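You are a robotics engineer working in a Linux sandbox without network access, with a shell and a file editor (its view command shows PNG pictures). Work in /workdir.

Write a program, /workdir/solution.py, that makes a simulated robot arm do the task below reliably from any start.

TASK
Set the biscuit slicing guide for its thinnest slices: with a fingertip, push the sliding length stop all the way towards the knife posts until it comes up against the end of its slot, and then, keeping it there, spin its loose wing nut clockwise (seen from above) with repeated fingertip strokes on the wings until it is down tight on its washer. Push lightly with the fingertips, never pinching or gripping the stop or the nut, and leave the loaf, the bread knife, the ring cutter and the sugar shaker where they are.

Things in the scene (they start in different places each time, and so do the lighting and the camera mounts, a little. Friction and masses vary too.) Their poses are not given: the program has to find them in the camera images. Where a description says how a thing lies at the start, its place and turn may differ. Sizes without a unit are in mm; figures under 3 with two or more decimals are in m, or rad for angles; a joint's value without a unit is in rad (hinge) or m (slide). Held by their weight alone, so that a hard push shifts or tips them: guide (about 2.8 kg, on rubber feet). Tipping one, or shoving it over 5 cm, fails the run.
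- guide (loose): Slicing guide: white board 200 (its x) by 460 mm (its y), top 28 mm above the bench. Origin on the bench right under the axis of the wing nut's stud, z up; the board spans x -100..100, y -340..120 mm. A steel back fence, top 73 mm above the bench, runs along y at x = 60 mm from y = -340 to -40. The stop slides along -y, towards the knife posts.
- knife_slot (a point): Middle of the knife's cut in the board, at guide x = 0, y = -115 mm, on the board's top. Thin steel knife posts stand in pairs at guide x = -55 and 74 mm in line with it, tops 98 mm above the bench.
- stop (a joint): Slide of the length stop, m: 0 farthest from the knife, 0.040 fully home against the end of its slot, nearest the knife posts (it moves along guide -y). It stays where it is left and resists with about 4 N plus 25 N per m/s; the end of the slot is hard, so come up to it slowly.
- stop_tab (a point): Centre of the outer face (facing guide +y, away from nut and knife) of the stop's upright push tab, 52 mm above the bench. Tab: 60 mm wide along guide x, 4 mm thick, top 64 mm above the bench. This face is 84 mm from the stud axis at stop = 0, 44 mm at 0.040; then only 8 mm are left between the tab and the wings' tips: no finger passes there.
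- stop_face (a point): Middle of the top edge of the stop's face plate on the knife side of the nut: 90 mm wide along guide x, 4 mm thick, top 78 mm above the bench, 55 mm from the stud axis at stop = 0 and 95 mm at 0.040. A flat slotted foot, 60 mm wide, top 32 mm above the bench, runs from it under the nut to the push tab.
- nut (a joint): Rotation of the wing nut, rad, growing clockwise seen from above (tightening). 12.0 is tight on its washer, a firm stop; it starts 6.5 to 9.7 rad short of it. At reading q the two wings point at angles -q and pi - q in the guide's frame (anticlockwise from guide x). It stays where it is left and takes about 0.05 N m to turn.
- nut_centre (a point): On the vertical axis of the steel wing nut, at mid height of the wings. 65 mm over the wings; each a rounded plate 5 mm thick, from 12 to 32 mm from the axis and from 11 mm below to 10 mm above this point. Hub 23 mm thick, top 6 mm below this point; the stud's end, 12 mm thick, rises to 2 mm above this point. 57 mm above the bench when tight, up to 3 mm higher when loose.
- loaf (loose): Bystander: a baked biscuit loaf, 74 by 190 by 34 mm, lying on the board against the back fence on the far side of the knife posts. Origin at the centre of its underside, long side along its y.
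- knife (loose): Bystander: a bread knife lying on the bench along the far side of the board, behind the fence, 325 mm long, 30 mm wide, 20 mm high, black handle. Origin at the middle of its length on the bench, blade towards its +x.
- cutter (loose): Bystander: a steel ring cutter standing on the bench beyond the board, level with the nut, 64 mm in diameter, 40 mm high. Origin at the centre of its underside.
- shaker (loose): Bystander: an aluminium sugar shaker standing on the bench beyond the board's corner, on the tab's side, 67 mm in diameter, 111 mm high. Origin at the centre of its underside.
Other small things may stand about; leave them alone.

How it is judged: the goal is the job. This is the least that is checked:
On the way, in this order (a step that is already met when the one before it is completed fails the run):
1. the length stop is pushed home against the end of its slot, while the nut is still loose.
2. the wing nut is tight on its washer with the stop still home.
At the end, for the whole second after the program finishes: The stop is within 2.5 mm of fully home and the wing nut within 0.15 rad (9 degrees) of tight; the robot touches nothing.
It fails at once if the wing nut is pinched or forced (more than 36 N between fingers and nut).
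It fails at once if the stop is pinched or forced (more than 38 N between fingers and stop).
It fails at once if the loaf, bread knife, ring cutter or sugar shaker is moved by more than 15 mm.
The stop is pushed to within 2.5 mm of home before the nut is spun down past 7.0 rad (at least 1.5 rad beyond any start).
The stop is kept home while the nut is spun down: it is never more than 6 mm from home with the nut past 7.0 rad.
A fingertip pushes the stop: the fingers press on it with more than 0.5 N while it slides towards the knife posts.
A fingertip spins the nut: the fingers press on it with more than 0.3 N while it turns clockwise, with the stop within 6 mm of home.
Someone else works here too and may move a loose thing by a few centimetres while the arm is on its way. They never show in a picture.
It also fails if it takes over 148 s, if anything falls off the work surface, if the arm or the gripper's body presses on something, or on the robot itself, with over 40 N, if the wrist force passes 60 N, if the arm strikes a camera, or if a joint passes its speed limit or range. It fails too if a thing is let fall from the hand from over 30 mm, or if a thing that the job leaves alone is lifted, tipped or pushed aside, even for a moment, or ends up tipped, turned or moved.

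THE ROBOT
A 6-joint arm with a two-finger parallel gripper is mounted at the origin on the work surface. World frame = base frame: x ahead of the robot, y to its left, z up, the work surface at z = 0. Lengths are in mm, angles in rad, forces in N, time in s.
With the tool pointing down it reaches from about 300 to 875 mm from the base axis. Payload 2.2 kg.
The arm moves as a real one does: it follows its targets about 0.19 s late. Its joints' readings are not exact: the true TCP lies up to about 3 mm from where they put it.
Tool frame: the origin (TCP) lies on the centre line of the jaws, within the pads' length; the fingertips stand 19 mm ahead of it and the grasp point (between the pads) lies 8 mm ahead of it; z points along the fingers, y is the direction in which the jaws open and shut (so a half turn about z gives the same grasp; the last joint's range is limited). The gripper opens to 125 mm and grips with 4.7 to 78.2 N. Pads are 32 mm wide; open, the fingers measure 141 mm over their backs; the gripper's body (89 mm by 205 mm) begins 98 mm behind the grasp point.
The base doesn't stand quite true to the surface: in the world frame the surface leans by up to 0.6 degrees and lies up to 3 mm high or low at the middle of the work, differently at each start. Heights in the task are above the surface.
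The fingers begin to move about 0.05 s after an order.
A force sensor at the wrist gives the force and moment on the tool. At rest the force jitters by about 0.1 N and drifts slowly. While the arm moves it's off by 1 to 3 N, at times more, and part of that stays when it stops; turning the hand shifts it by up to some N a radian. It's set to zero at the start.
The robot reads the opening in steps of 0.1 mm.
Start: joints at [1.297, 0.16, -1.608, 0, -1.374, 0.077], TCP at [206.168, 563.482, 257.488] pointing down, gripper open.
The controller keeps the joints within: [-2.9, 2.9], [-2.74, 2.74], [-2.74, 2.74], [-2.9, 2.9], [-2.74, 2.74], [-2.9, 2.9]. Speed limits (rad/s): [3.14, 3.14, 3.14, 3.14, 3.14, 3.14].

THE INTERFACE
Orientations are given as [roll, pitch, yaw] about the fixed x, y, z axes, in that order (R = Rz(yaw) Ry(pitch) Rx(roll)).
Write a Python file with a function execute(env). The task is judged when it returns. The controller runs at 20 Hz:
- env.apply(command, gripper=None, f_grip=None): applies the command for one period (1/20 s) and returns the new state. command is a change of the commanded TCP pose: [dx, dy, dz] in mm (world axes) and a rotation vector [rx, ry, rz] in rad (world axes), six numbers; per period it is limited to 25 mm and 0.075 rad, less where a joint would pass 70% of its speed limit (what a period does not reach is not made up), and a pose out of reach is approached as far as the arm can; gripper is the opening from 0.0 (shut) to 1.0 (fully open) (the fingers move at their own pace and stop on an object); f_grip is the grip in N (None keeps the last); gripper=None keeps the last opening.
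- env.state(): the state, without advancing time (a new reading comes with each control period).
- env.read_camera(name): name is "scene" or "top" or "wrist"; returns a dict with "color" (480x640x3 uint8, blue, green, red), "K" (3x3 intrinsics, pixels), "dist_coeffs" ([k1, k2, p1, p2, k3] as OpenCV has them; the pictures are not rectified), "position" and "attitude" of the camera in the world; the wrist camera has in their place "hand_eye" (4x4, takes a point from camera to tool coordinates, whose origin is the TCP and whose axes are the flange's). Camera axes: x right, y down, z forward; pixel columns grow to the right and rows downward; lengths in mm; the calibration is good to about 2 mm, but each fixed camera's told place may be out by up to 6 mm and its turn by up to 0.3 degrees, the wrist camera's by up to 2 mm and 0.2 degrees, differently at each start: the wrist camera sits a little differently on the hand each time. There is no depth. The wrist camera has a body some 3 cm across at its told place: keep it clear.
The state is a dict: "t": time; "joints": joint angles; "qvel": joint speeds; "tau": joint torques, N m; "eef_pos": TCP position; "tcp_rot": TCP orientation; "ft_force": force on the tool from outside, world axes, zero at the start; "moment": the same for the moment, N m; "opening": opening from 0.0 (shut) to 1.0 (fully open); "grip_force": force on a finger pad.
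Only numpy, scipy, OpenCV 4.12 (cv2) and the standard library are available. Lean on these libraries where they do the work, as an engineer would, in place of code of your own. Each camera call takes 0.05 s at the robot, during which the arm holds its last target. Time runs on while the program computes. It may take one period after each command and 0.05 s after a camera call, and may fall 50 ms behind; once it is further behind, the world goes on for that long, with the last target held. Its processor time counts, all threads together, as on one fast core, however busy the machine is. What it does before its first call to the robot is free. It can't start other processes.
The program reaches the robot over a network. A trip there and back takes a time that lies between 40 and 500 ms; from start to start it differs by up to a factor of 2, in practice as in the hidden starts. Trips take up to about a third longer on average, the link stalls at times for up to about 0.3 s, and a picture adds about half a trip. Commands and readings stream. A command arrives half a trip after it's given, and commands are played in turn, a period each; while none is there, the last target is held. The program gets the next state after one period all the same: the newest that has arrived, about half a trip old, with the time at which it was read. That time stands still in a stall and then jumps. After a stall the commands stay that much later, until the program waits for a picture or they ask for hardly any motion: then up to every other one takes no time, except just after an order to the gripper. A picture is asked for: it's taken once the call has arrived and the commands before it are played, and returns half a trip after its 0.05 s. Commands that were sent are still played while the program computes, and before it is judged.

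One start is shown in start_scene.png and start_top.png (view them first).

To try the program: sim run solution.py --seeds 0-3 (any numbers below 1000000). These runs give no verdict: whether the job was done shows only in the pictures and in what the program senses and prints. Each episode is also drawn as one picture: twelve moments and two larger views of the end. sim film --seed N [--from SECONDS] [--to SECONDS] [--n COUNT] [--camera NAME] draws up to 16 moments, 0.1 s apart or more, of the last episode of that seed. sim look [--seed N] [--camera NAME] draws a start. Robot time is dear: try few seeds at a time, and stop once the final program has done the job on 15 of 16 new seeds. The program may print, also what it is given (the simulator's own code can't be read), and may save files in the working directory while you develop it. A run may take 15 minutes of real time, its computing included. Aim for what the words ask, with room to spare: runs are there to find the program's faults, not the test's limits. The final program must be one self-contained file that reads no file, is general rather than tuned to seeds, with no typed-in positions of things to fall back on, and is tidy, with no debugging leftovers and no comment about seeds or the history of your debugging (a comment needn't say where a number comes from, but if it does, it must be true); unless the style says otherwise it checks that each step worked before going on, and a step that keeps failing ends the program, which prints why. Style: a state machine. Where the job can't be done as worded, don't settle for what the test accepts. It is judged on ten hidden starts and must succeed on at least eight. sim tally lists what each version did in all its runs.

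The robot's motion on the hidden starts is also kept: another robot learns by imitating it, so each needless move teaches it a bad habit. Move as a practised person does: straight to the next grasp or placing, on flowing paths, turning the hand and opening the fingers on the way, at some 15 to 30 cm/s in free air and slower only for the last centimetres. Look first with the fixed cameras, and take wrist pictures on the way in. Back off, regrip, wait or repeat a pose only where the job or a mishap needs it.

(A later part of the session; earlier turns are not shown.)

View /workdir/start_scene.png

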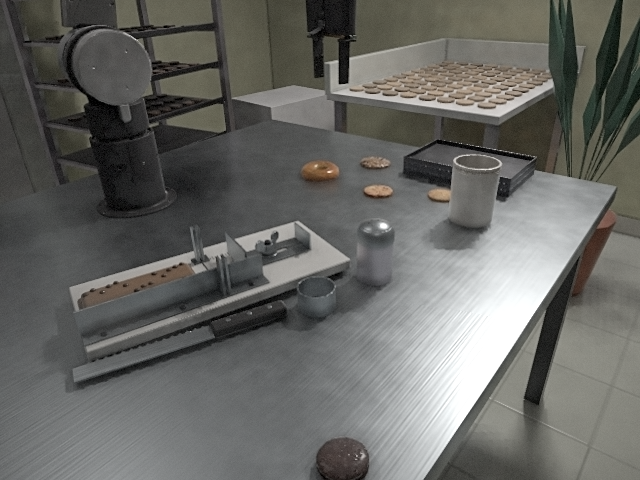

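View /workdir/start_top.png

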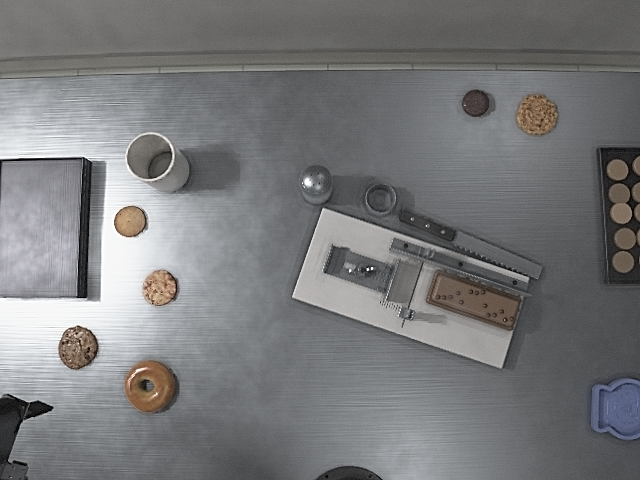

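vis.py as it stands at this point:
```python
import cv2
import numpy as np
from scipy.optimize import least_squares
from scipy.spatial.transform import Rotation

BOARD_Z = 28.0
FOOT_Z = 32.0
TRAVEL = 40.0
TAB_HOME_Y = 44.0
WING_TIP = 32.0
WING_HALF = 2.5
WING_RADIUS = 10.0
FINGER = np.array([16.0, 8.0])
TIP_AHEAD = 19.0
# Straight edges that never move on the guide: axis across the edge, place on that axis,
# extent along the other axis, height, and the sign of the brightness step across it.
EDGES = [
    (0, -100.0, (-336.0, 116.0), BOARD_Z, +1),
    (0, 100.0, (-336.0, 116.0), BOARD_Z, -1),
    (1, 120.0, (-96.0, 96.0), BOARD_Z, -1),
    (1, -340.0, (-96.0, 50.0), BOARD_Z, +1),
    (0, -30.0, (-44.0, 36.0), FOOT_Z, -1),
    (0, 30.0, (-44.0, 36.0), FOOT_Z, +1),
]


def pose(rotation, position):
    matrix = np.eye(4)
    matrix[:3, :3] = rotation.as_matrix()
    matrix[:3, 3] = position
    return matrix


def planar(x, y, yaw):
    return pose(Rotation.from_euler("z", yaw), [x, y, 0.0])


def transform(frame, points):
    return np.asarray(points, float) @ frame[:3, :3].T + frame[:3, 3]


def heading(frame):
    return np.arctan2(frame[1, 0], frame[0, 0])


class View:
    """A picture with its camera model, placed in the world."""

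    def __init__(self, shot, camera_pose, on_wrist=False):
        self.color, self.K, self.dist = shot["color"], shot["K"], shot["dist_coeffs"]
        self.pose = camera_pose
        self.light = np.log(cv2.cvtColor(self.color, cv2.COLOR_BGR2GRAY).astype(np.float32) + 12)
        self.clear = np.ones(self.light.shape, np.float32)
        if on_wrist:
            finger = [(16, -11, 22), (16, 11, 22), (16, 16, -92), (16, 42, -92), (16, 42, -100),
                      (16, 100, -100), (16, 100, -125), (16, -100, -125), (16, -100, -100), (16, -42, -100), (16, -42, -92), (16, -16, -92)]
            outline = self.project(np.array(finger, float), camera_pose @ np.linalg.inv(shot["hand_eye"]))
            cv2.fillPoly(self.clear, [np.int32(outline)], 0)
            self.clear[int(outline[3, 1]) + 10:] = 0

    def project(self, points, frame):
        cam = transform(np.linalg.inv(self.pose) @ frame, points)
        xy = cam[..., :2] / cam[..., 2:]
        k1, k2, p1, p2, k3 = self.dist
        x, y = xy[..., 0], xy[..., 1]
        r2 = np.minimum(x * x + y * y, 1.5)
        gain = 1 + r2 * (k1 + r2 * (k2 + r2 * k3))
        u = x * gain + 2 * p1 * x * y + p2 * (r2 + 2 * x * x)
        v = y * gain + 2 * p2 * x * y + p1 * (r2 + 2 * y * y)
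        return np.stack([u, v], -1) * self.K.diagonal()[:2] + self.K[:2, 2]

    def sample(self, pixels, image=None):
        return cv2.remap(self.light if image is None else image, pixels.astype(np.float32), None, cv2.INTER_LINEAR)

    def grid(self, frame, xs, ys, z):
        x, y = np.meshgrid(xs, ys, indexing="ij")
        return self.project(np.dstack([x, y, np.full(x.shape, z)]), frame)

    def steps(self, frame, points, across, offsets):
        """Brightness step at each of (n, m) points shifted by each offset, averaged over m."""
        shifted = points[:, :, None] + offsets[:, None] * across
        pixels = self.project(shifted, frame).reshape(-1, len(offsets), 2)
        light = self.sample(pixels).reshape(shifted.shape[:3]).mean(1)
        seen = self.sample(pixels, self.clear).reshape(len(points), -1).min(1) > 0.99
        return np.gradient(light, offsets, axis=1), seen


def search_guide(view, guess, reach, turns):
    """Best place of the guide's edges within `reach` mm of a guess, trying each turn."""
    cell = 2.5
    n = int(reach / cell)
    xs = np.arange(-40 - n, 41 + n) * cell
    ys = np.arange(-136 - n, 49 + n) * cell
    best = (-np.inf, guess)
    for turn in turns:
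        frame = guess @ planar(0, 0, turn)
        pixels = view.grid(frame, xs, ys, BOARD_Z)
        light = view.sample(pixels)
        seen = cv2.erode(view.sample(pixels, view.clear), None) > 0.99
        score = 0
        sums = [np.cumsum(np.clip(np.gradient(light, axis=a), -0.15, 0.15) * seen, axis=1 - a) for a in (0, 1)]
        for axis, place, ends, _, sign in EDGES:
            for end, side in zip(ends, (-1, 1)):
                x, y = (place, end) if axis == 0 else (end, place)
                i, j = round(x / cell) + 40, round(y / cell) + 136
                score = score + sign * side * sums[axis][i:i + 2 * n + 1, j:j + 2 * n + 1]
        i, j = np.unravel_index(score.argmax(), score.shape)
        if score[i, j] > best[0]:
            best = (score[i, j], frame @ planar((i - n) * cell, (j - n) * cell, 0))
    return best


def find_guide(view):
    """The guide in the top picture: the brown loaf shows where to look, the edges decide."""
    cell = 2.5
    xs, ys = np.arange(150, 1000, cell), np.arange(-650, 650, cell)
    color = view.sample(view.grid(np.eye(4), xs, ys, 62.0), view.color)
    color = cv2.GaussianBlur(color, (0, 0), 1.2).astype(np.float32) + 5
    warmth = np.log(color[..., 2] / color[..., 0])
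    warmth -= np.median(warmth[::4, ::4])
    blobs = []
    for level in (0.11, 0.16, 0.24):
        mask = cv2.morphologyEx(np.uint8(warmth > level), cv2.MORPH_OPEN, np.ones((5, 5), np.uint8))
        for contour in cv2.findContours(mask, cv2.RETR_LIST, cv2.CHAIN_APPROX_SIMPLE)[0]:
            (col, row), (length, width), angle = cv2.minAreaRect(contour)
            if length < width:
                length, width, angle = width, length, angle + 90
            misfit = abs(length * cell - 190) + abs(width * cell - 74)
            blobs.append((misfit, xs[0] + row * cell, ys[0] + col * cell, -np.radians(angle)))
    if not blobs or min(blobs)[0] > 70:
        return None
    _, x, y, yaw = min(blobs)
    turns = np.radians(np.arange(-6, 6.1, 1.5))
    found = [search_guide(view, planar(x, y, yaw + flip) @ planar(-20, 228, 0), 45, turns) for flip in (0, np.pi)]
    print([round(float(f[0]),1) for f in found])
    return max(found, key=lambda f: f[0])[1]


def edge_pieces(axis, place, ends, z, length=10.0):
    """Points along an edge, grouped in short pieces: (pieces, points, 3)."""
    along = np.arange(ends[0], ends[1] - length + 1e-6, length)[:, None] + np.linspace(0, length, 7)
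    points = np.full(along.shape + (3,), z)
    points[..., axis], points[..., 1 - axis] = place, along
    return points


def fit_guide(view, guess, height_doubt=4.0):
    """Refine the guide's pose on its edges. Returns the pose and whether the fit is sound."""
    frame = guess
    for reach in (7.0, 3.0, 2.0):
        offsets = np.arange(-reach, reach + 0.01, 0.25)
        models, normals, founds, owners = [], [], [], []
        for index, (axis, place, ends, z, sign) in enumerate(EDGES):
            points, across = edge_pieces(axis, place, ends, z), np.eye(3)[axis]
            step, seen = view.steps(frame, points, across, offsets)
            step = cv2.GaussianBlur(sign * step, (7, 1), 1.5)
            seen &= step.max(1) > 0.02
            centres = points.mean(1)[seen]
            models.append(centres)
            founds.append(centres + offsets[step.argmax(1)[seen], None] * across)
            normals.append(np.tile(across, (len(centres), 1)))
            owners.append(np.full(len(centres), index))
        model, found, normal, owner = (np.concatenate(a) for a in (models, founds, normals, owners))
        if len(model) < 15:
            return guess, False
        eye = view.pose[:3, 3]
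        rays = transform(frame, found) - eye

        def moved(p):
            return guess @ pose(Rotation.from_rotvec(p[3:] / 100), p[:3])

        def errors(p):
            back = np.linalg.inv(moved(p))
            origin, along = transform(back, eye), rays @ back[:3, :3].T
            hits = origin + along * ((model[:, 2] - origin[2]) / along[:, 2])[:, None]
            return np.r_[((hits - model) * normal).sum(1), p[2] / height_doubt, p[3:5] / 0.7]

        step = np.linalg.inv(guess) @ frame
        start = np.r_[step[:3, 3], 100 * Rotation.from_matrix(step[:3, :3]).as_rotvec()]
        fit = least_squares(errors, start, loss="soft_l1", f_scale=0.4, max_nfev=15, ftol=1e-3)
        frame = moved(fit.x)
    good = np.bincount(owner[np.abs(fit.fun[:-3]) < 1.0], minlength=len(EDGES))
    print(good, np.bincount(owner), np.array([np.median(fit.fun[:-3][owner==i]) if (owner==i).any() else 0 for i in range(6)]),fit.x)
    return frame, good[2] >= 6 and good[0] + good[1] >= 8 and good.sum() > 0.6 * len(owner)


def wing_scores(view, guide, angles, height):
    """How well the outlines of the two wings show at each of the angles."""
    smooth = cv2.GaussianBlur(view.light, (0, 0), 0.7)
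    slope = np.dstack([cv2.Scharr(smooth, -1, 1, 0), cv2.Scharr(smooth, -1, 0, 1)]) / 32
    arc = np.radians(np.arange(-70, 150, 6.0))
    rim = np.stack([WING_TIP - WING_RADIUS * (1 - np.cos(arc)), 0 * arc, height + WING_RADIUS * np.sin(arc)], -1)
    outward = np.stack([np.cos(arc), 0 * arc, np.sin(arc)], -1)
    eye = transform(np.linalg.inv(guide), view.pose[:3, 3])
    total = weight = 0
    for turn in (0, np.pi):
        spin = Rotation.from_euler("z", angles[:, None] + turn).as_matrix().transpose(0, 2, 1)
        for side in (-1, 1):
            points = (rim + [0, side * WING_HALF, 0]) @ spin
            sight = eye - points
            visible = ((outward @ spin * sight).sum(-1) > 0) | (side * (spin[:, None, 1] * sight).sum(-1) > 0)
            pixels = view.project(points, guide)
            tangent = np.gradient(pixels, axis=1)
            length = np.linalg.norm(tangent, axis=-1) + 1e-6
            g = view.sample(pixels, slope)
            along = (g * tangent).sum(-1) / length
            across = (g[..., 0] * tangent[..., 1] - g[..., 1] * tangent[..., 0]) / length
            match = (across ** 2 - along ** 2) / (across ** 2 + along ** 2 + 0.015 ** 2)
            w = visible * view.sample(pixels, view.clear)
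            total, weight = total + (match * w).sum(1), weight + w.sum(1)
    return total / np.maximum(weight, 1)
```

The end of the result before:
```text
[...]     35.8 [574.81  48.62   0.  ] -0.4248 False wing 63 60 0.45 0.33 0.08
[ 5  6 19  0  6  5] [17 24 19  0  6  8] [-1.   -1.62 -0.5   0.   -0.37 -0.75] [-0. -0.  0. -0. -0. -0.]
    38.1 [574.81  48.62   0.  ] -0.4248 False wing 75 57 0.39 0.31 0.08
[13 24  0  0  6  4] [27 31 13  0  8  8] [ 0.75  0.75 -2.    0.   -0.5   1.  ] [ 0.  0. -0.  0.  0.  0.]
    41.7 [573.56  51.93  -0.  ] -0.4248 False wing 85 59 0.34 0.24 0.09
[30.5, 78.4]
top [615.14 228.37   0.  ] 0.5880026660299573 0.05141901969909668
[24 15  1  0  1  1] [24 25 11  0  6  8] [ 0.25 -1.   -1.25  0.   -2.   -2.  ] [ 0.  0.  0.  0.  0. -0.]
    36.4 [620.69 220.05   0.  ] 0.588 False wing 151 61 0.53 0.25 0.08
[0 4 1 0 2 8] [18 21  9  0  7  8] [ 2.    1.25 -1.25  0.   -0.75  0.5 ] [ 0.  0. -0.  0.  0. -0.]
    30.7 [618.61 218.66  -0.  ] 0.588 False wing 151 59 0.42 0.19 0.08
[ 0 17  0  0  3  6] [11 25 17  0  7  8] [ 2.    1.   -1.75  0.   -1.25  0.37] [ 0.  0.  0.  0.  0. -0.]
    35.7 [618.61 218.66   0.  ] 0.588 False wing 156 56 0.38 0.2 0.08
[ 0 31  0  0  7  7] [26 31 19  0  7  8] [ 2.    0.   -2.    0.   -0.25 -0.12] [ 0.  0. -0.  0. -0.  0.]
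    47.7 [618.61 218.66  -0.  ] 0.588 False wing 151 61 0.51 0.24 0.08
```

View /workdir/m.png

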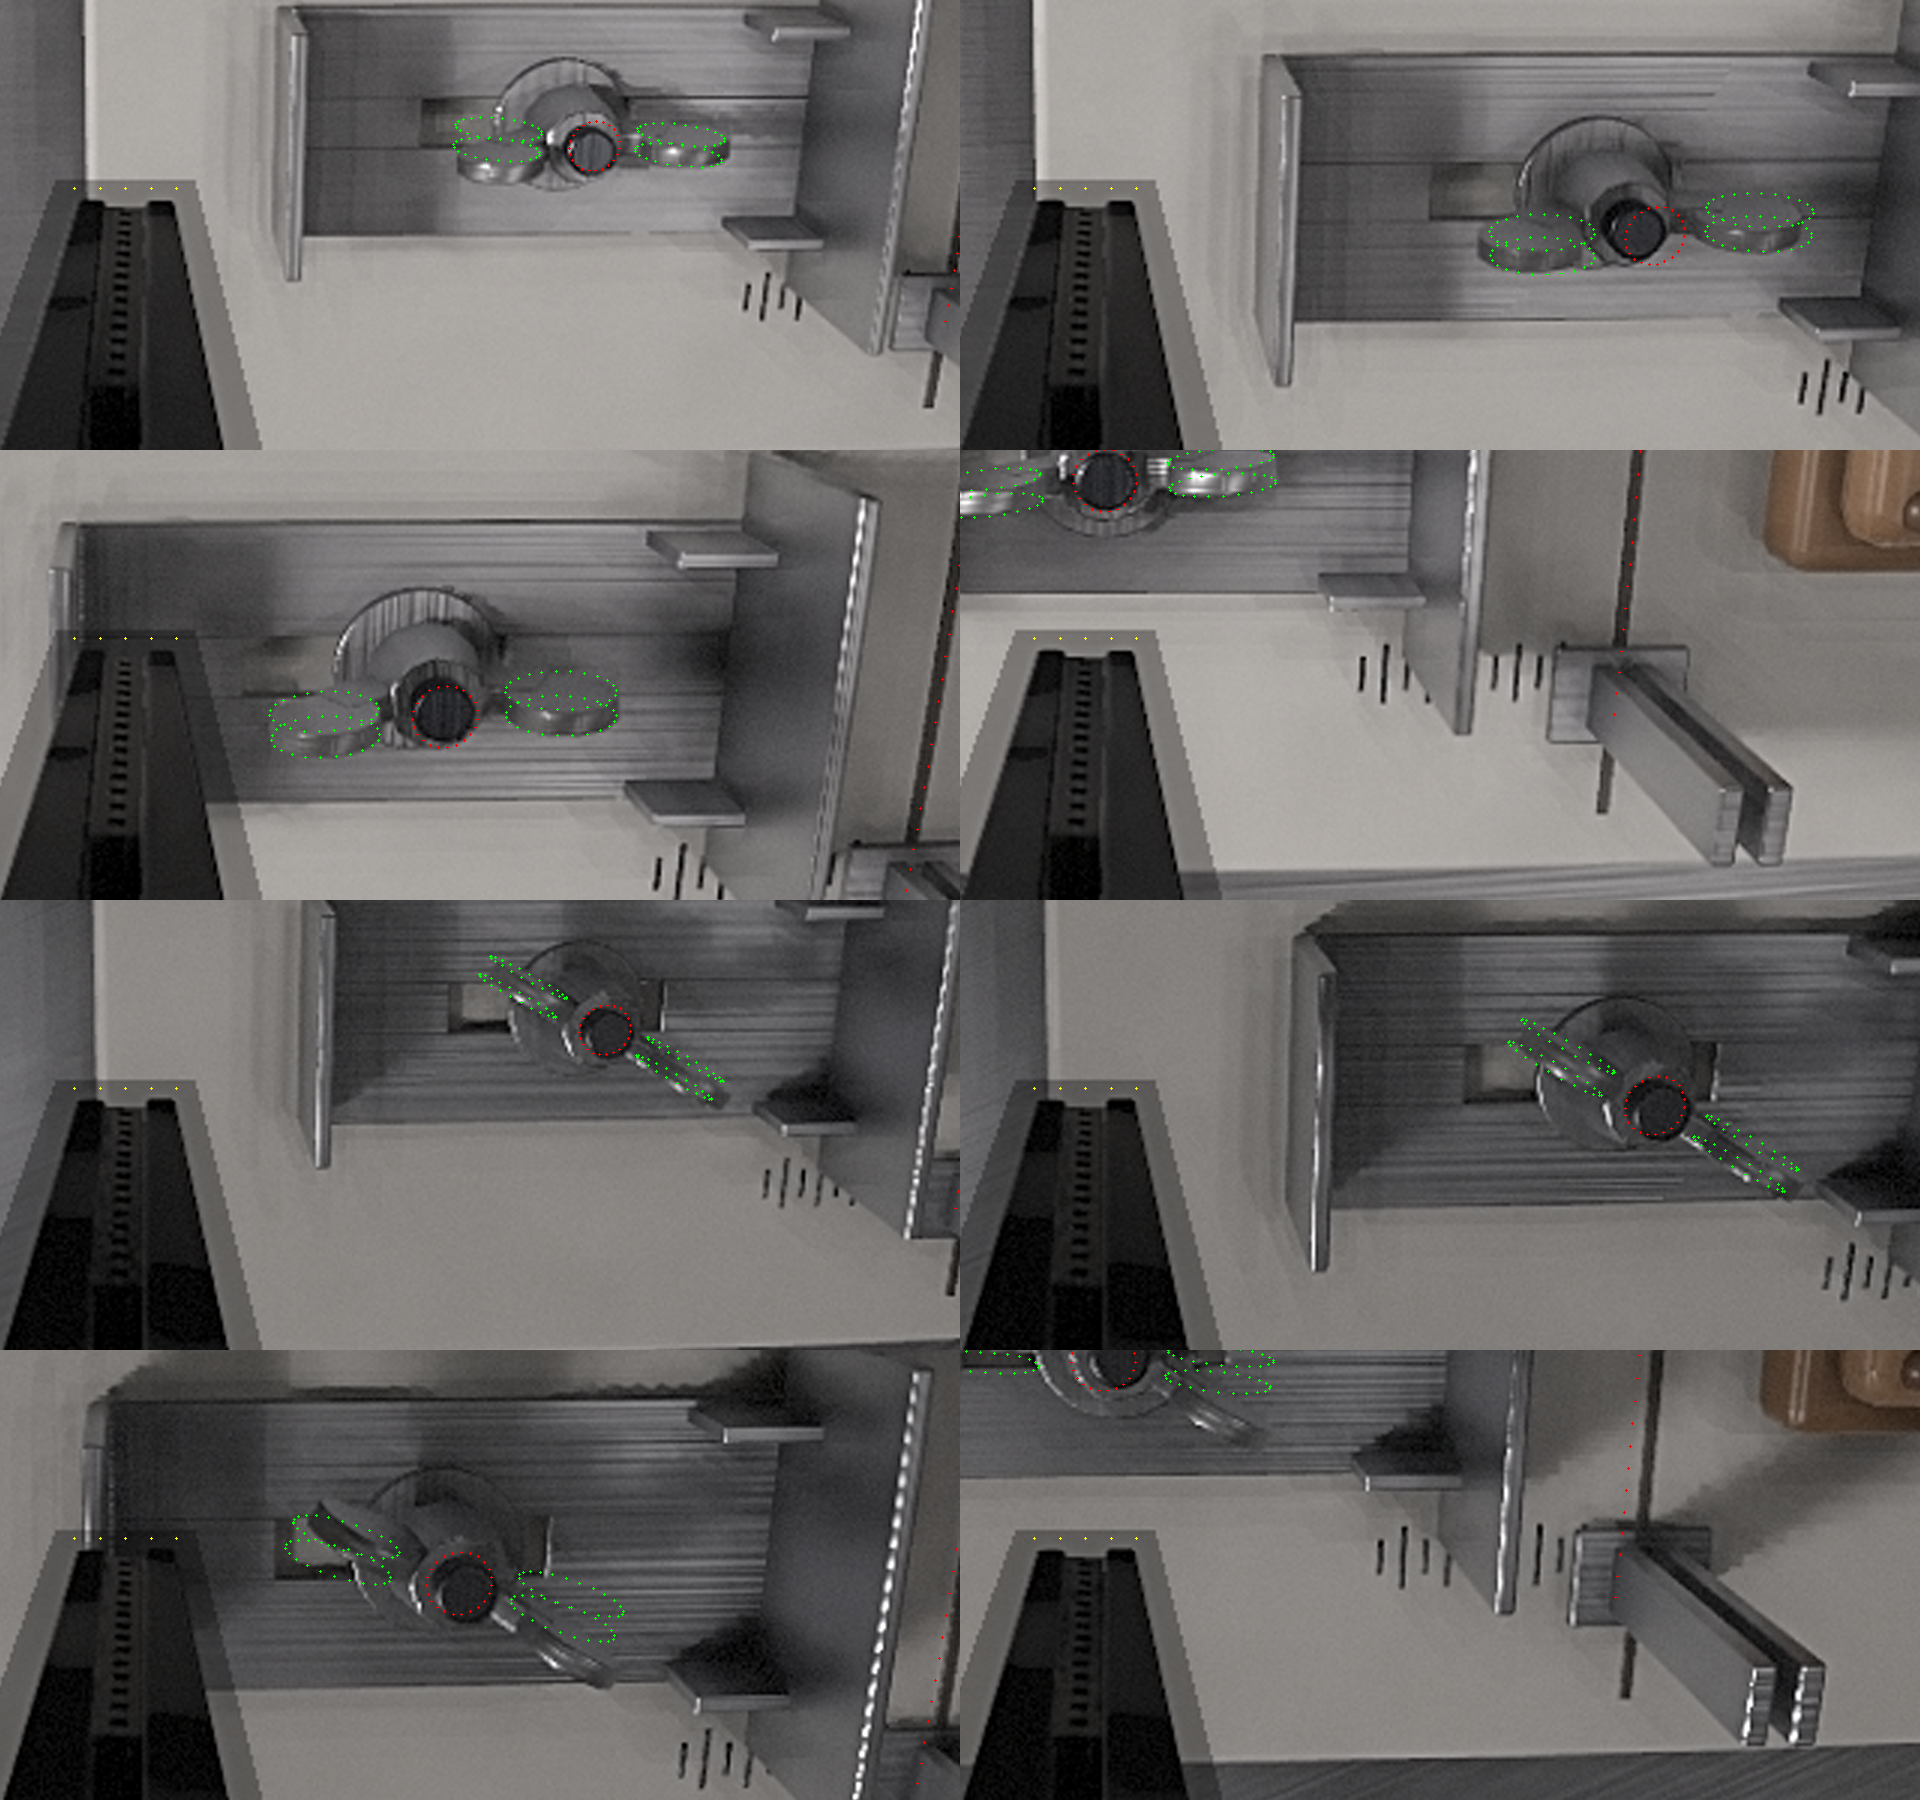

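```bash
cd /workdir; python3 - <<'E'
s=open('vis.py').read()
s=s.replace("""        step = np.linalg.inv(guess) @ frame
        start = np.r_[step[:3, 3], 100 * Rotation.from_matrix(step[:3, :3]).as_rotvec()]
        fit = least_squares(errors, start, loss="soft_l1", f_scale=0.4, max_nfev=15, ftol=1e-3)
""","""        fit = least_squares(errors, np.zeros(6), loss="soft_l1", f_scale=0.4, max_nfev=25, ftol=1e-4)
""")
open('vis.py','w').write(s)
E
python3 tv.py
```

View /workdir/m.png

```text
[80.7, 42.5]
top [543.36 -22.4    0.  ] -0.04647813232838938 0.05606389045715332
[23 25 11  0  1  8] [23 25 11  0  8  8] [ 0.09 -0.01 -0.04  0.   -1.83  0.51] [-2.29  0.29 -3.9   0.49 -0.13  0.21]
    35.1 [535.98 -24.27  -3.9 ] -0.0444 True wing 94 61 0.49 0.22 0.08
[20 21  9  0  2  8] [20 21  9  0  8  8] [ 0.    0.01 -0.    0.   -1.25  0.51] [-0.16  2.94 -3.58  0.65 -0.24 -4.09]
    25.9 [535.7  -24.44  -3.58] -0.0437 True wing 95 61 0.65 0.22 0.1
[ 9 25 19  0  0  8] [10 25 19  0  7  8] [ 0.25 -0.01 -0.02  0.   -1.03  0.48] [-0.49 -0.17 -3.87  0.54 -0.08  0.21]
    31.0 [535.25 -24.7   -3.87] -0.0444 True wing 94 61 0.71 0.31 0.08
[26 32 19  0  7  8] [27 32 19  0  8  8] [ 0.03 -0.   -0.01  0.   -0.99  0.26] [-0.55  0.21 -3.9   0.69 -0.19  0.18]
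    47.4 [535.22 -24.32  -3.9 ] -0.0446 True wing 95 61 0.62 0.15 0.08
[78.4, 34.2]
top [579.15  52.15   0.  ] -0.4248321509108613 0.04183530807495117
[24 17 11  0  8  2] [24 25 11  0  8  8] [-0.01  0.06  0.02  0.   -0.71  1.21] [-1.22  0.06  0.72  0.81  0.04  0.52]
    40.3 [573.73  49.18   0.72] -0.4197 True wing 61 61 0.53 0.39 0.08
[19 18  9  0  8  7] [19 21  9  0  8  8] [ 0.03  0.04  0.    0.   -0.67  0.82] [-1.24 -0.5   1.13  0.59 -0.1   0.71]
    35.8 [573.47  48.68   1.13] -0.4177 True wing 61 58 0.57 0.33 0.08
[10 23 19  0  8  7] [11 24 19  0  8  8] [ 0.03  0.03  0.    0.   -0.7   0.56] [-1.51 -0.81  1.52  0.54  0.02  0.67]
    38.1 [573.1   48.5    1.52] -0.4181 True wing 61 60 0.56 0.3 0.09
[25 25 18  0  8  4] [25 31 18  0  8  8] [-0.01 -0.01  0.16  0.   -0.48  0.89] [ 0.44 -2.86  1.22  0.78 -0.32  0.63]
    41.7 [572.78  49.15   1.22] -0.4185 True wing 61 59 0.51 0.23 0.1
[30.5, 78.4]
top [615.14 228.37   0.  ] 0.5880026660299573 0.049059152603149414
[24 24 10  0  2  7] [24 24 10  0  7  8] [ 0.02  0.02 -0.    0.   -2.1  -0.1 ] [-0.18 -1.19  1.42  0.29 -3.73 -0.13]
    36.4 [621.2  218.96   1.42] 0.5866 True wing 152 56 0.58 0.17 0.09
[20 20  9  0  2  7] [20 20  9  0  8  8] [-0.01 -0.01  0.    0.   -2.07 -0.08] [ 1.82 -1.02  0.46  0.4  -2.68 -0.1 ]
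    30.7 [620.69 218.82   0.46] 0.587 True wing 152 57 0.64 0.19 0.09
[11 24 17  0  4  3] [11 24 17  0  8  8] [ 0.28 -0.02  0.    0.   -1.69  1.47] [ 1.03 -1.48  0.05  1.72 -0.28 -0.16]
    35.7 [620.29 218.     0.05] 0.5864 True wing 151 56 0.6 0.21 0.1
[26 31 19  0  3  7] [26 31 19  0  7  8] [ 0.03  0.01 -0.02  0.   -1.23 -0.36] [ 0.4  -1.   -1.84  0.68 -0.88 -0.22]
    47.7 [619.49 218.05  -1.84] 0.5857 True wing 151 56 0.53 0.24 0.08
```

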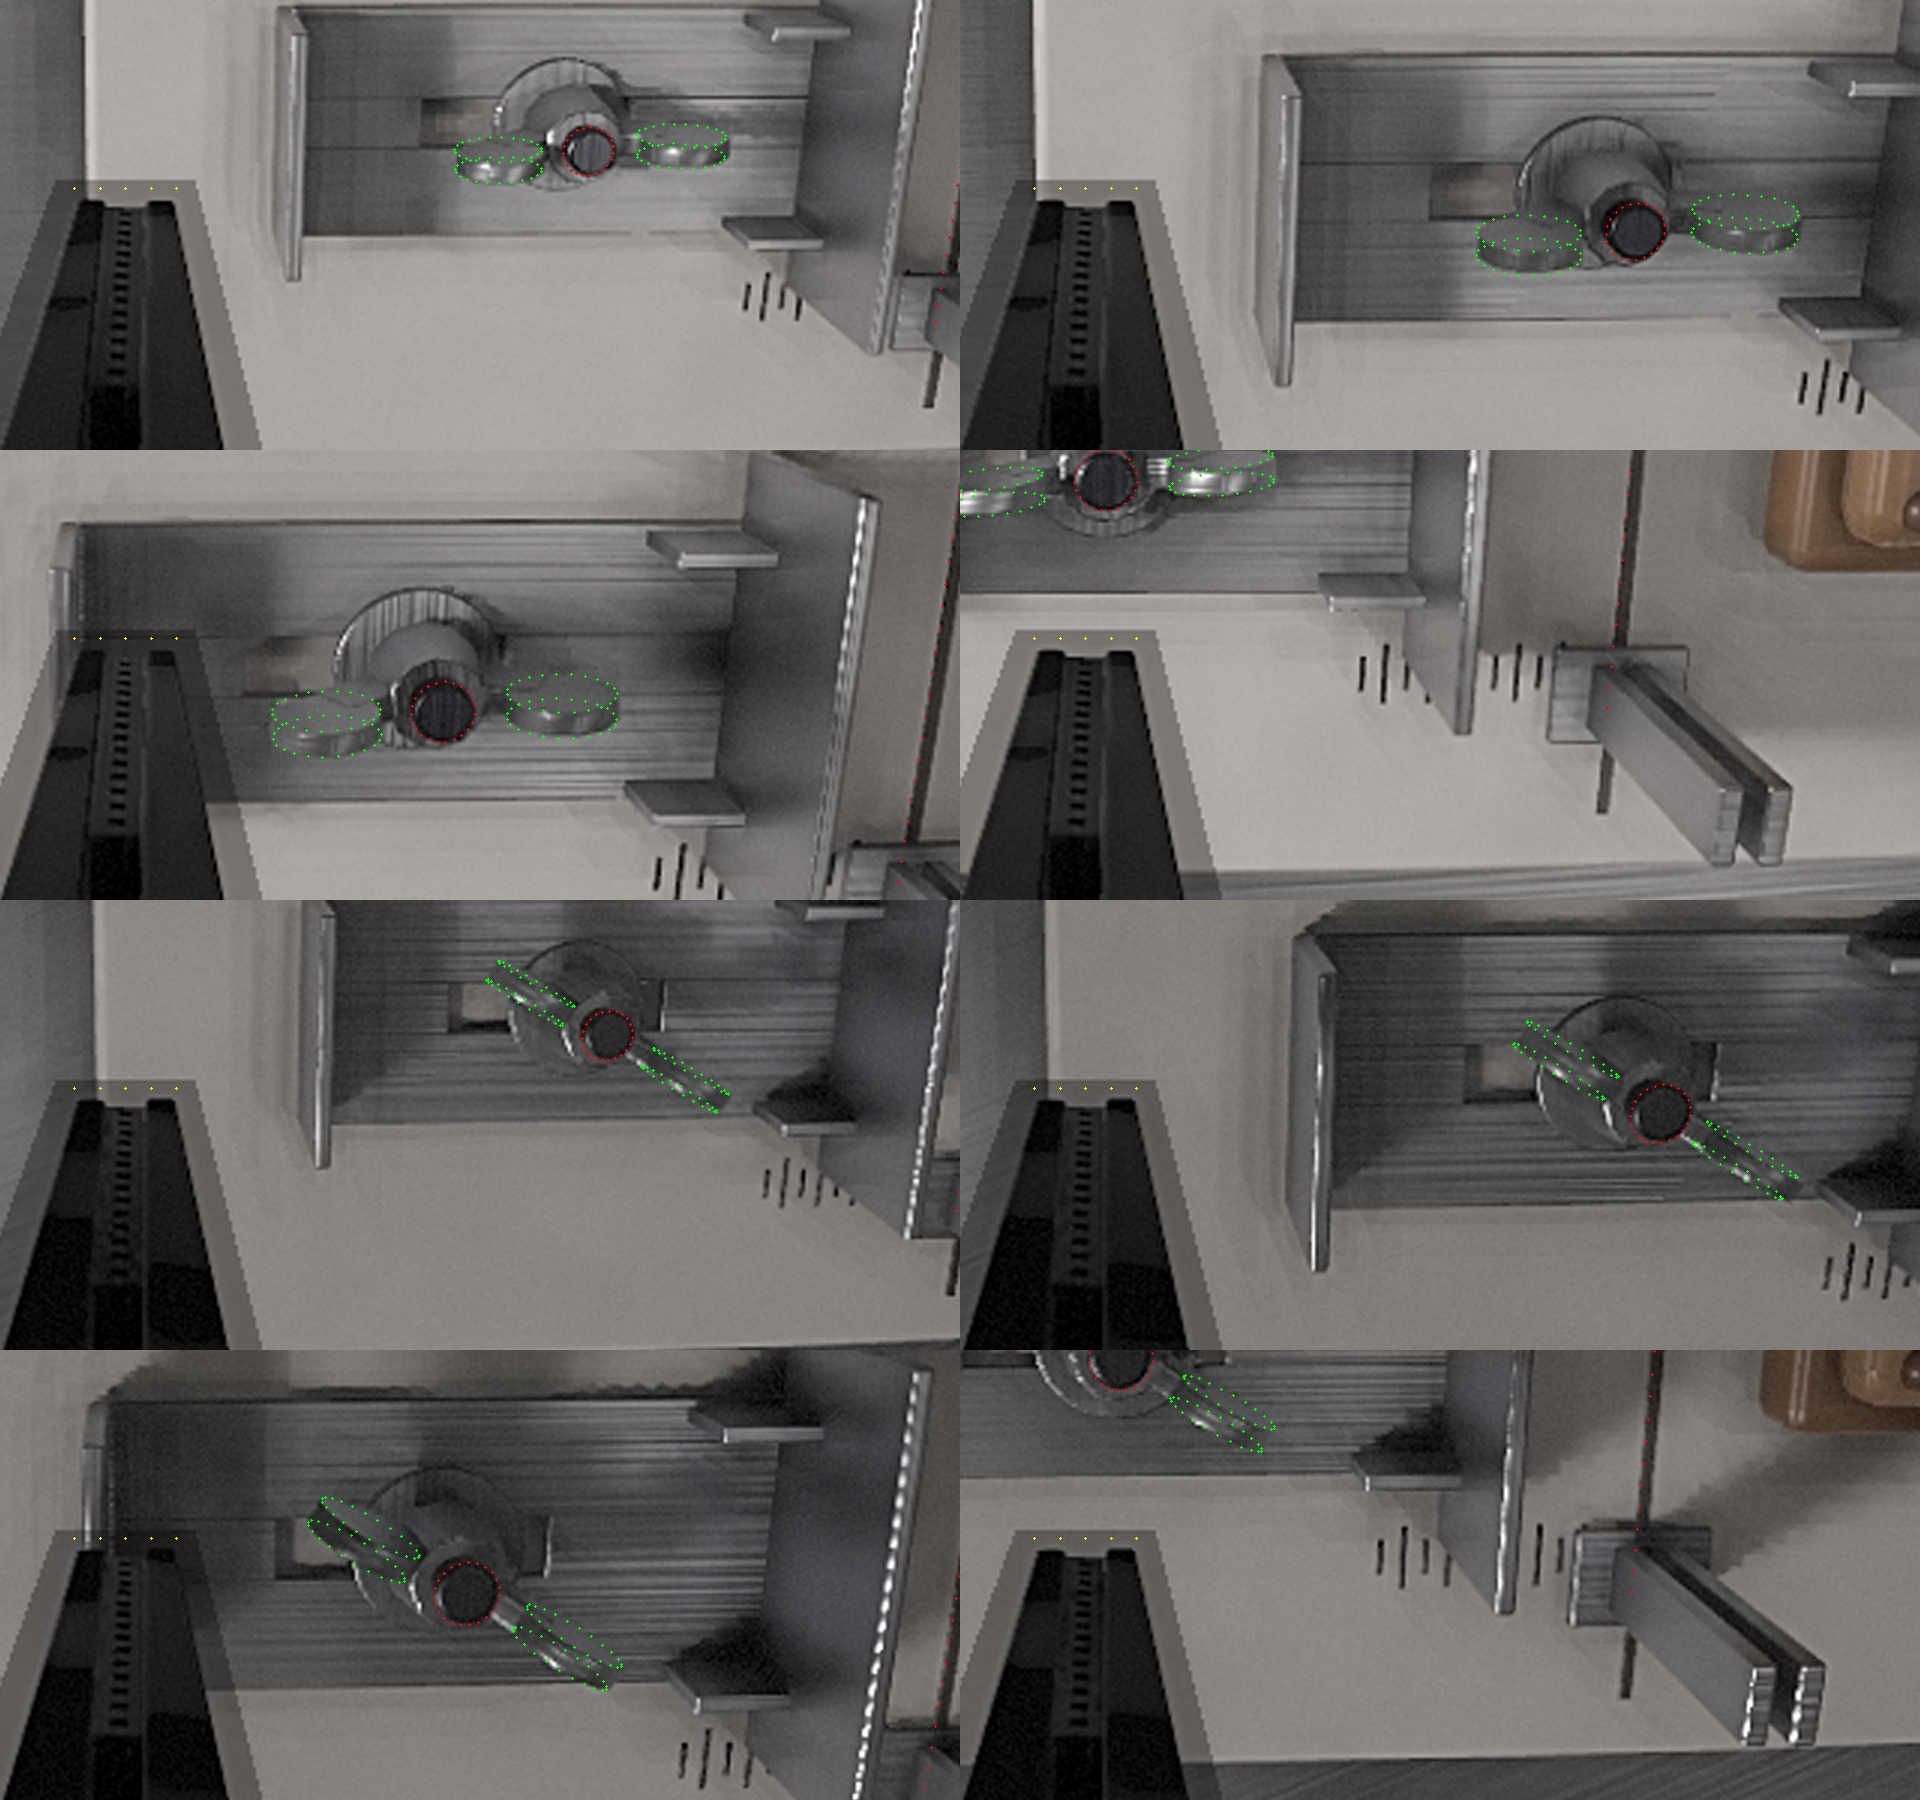

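```bash
cd /workdir; cat > tf.py <<'E'
from vis import *
import pickle,glob
np.set_printoptions(precision=2,suppress=True,linewidth=200)
def tool(s): return pose(Rotation.from_euler('xyz',s['tcp_rot']),s['eef_pos'])
T=[]
for f in sorted(glob.glob('d/p2_*')):
    G,sh,log=pickle.load(open(f,'rb'));row=[]
    print(sh[2]['hand_eye'][:3,3],sh[2]['state']['opening'])
    for c in sh[2:7]:
        v=View(c,c['hand_eye'],True)
        Z,Y=np.meshgrid(np.arange(30,-40,-.2),np.arange(-20,20,.2),indexing='ij')
        im=v.sample(v.project(np.dstack([Z*0+15,Y,Z]),np.eye(4)),c['color'])
        im=(255*(im/255.)**0.6).astype(np.uint8)
        im[55,::4]=(0,0,255);im[::4,[60,100,140]]=(0,0,255)
        row.append(cv2.resize(im,None,fx=1.7,fy=1.7))
    T.append(np.hstack(row))
cv2.imwrite('m.png',np.vstack(T))
# arm dynamics: joint-space view of one move
G,sh,log=pickle.load(open('d/p2_578.pkl','rb'))
for s,c in log[118:160]: print(round(s['t'],3),c[:3,3],s['eef_pos']-[.93,-.2,.2],s['ft_force'])
E
python3 tf.py
```

View /workdir/m.png

```text
[  82.68    3.57 -186.29] 0.00403870761356366
[  82.68    3.57 -186.29] 0.00403870761356366
[  82.68    3.57 -186.29] 0.00403870761356366
9.758 [600.69 102.29 109.14] [601.15 102.63 109.01] [ 4.46 -7.07  0.  ]
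9.775 [599.47 101.6  109.56] [601.15 102.63 109.01] [ 4.37 -7.02  0.02]
9.825 [597.53 100.5  110.22] [601.15 102.6  109.01] [ 4.57 -7.04 -0.09]
9.875 [594.97  99.05 111.08] [601.14 102.59 109.  ] [ 4.43 -6.88 -0.01]
9.925 [591.88  97.3  112.12] [601.13 102.58 109.  ] [ 4.66 -6.98 -0.04]
10.008 [588.34  95.3  113.32] [601.13 102.57 108.99] [ 4.43 -7.01  0.1 ]
10.058 [584.45  93.09 114.64] [601.14 102.56 109.01] [ 4.68 -6.8   0.13]
10.108 [580.29  90.74 116.04] [601.13 102.55 109.  ] [ 4.28 -6.94  0.11]
10.142 [575.96  88.28 117.5 ] [601.13 102.55 108.99] [ 4.3  -6.91  0.12]
10.192 [571.54  85.78 119.  ] [601.13 102.55 109.  ] [ 4.6  -6.83  0.17]
10.242 [567.11  83.27 120.5 ] [601.12 102.54 108.99] [ 4.48 -6.95  0.23]
10.292 [562.78  80.82 121.96] [601.03 102.49 109.02] [ 4.67 -7.12  0.03]
10.367 [558.62  78.46 123.37] [600.17 102.03 109.17] [ 4.75 -7.16 -0.34]
10.417 [554.73  76.26 124.68] [598.93 101.36 109.51] [ 4.73 -6.33  0.22]
10.467 [551.19  74.25 125.88] [597.16 100.35 110.1 ] [ 5.39 -6.06 -0.35]
10.517 [548.1   72.5  126.92] [594.99  99.1  110.93] [ 4.7  -7.03 -0.14]
10.525 [545.54  71.05 127.78] [594.6   98.88 111.09] [ 4.73 -6.98  0.19]
10.525 [543.61  69.96 128.44] [594.6   98.88 111.09] [ 4.73 -6.98  0.19]
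10.575 [542.38  69.26 128.85] [591.98  97.35 112.13] [ 4.7  -7.03  0.45]
10.625 [541.95  69.02 129.  ] [588.88  95.55 113.31] [ 5.47 -7.37  0.04]
10.675 [541.95  69.02 129.  ] [585.42  93.53 114.63] [ 5.   -7.29  1.08]
10.833 [541.95  69.02 129.  ] [575.52  87.7  118.49] [ 4.39 -7.29 -0.65]
10.883 [541.95  69.02 129.  ] [571.5   85.49 119.62] [ 4.74 -7.14  0.25]
10.925 [541.95  69.02 129.  ] [567.95  83.56 120.68] [ 4.82 -7.94 -0.66]
10.975 [541.95  69.02 129.  ] [563.79  81.26 122.05] [ 4.58 -7.44  0.04]
11.025 [541.95  69.02 129.  ] [559.85  79.01 123.48] [ 4.65 -7.82  0.55]
11.075 [541.95  69.02 129.  ] [556.14  76.91 124.83] [ 4.19 -6.88 -0.96]
11.1 [541.95  69.02 129.  ] [554.37  75.91 125.44] [ 4.25 -8.03 -0.47]
11.917 [542.1   69.16 128.99] [541.98  69.09 128.93] [ 4.72 -6.85 -0.16]
11.967 [542.53  69.59 128.96] [541.99  69.08 128.97] [ 4.56 -6.66 -0.22]
12.017 [543.23  70.28 128.92] [541.96  69.07 128.96] [ 4.67 -6.78 -0.33]
12.075 [544.18  71.23 128.86] [541.96  69.07 128.97] [ 4.6  -6.63 -0.2 ]
12.125 [545.38  72.41 128.79] [541.96  69.06 128.99] [ 4.68 -6.88 -0.15]
12.175 [546.8   73.82 128.7 ] [541.95  69.05 128.99] [ 4.61 -6.91 -0.19]
12.225 [548.43  75.43 128.59] [541.95  69.04 128.99] [ 4.43 -6.56 -0.2 ]
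12.25 [550.25  77.24 128.48] [541.95  69.04 129.  ] [ 4.69 -6.71 -0.2 ]
12.25 [552.26  79.22 128.35] [541.95  69.04 129.  ] [ 4.69 -6.71 -0.2 ]
12.3 [554.43  81.37 128.22] [541.95  69.04 128.99] [ 4.5  -6.68 -0.31]
12.35 [556.75  83.66 128.07] [541.94  69.04 128.99] [ 4.7  -6.8  -0.27]
12.4 [559.2   86.09 127.92] [541.95  69.04 129.  ] [ 4.53 -6.71 -0.11]
12.517 [561.77  88.64 127.76] [541.94  69.04 128.99] [ 4.61 -6.48 -0.45]
12.567 [564.45  91.29 127.59] [541.93  69.04 129.  ] [ 4.51 -6.1  -0.22]
```

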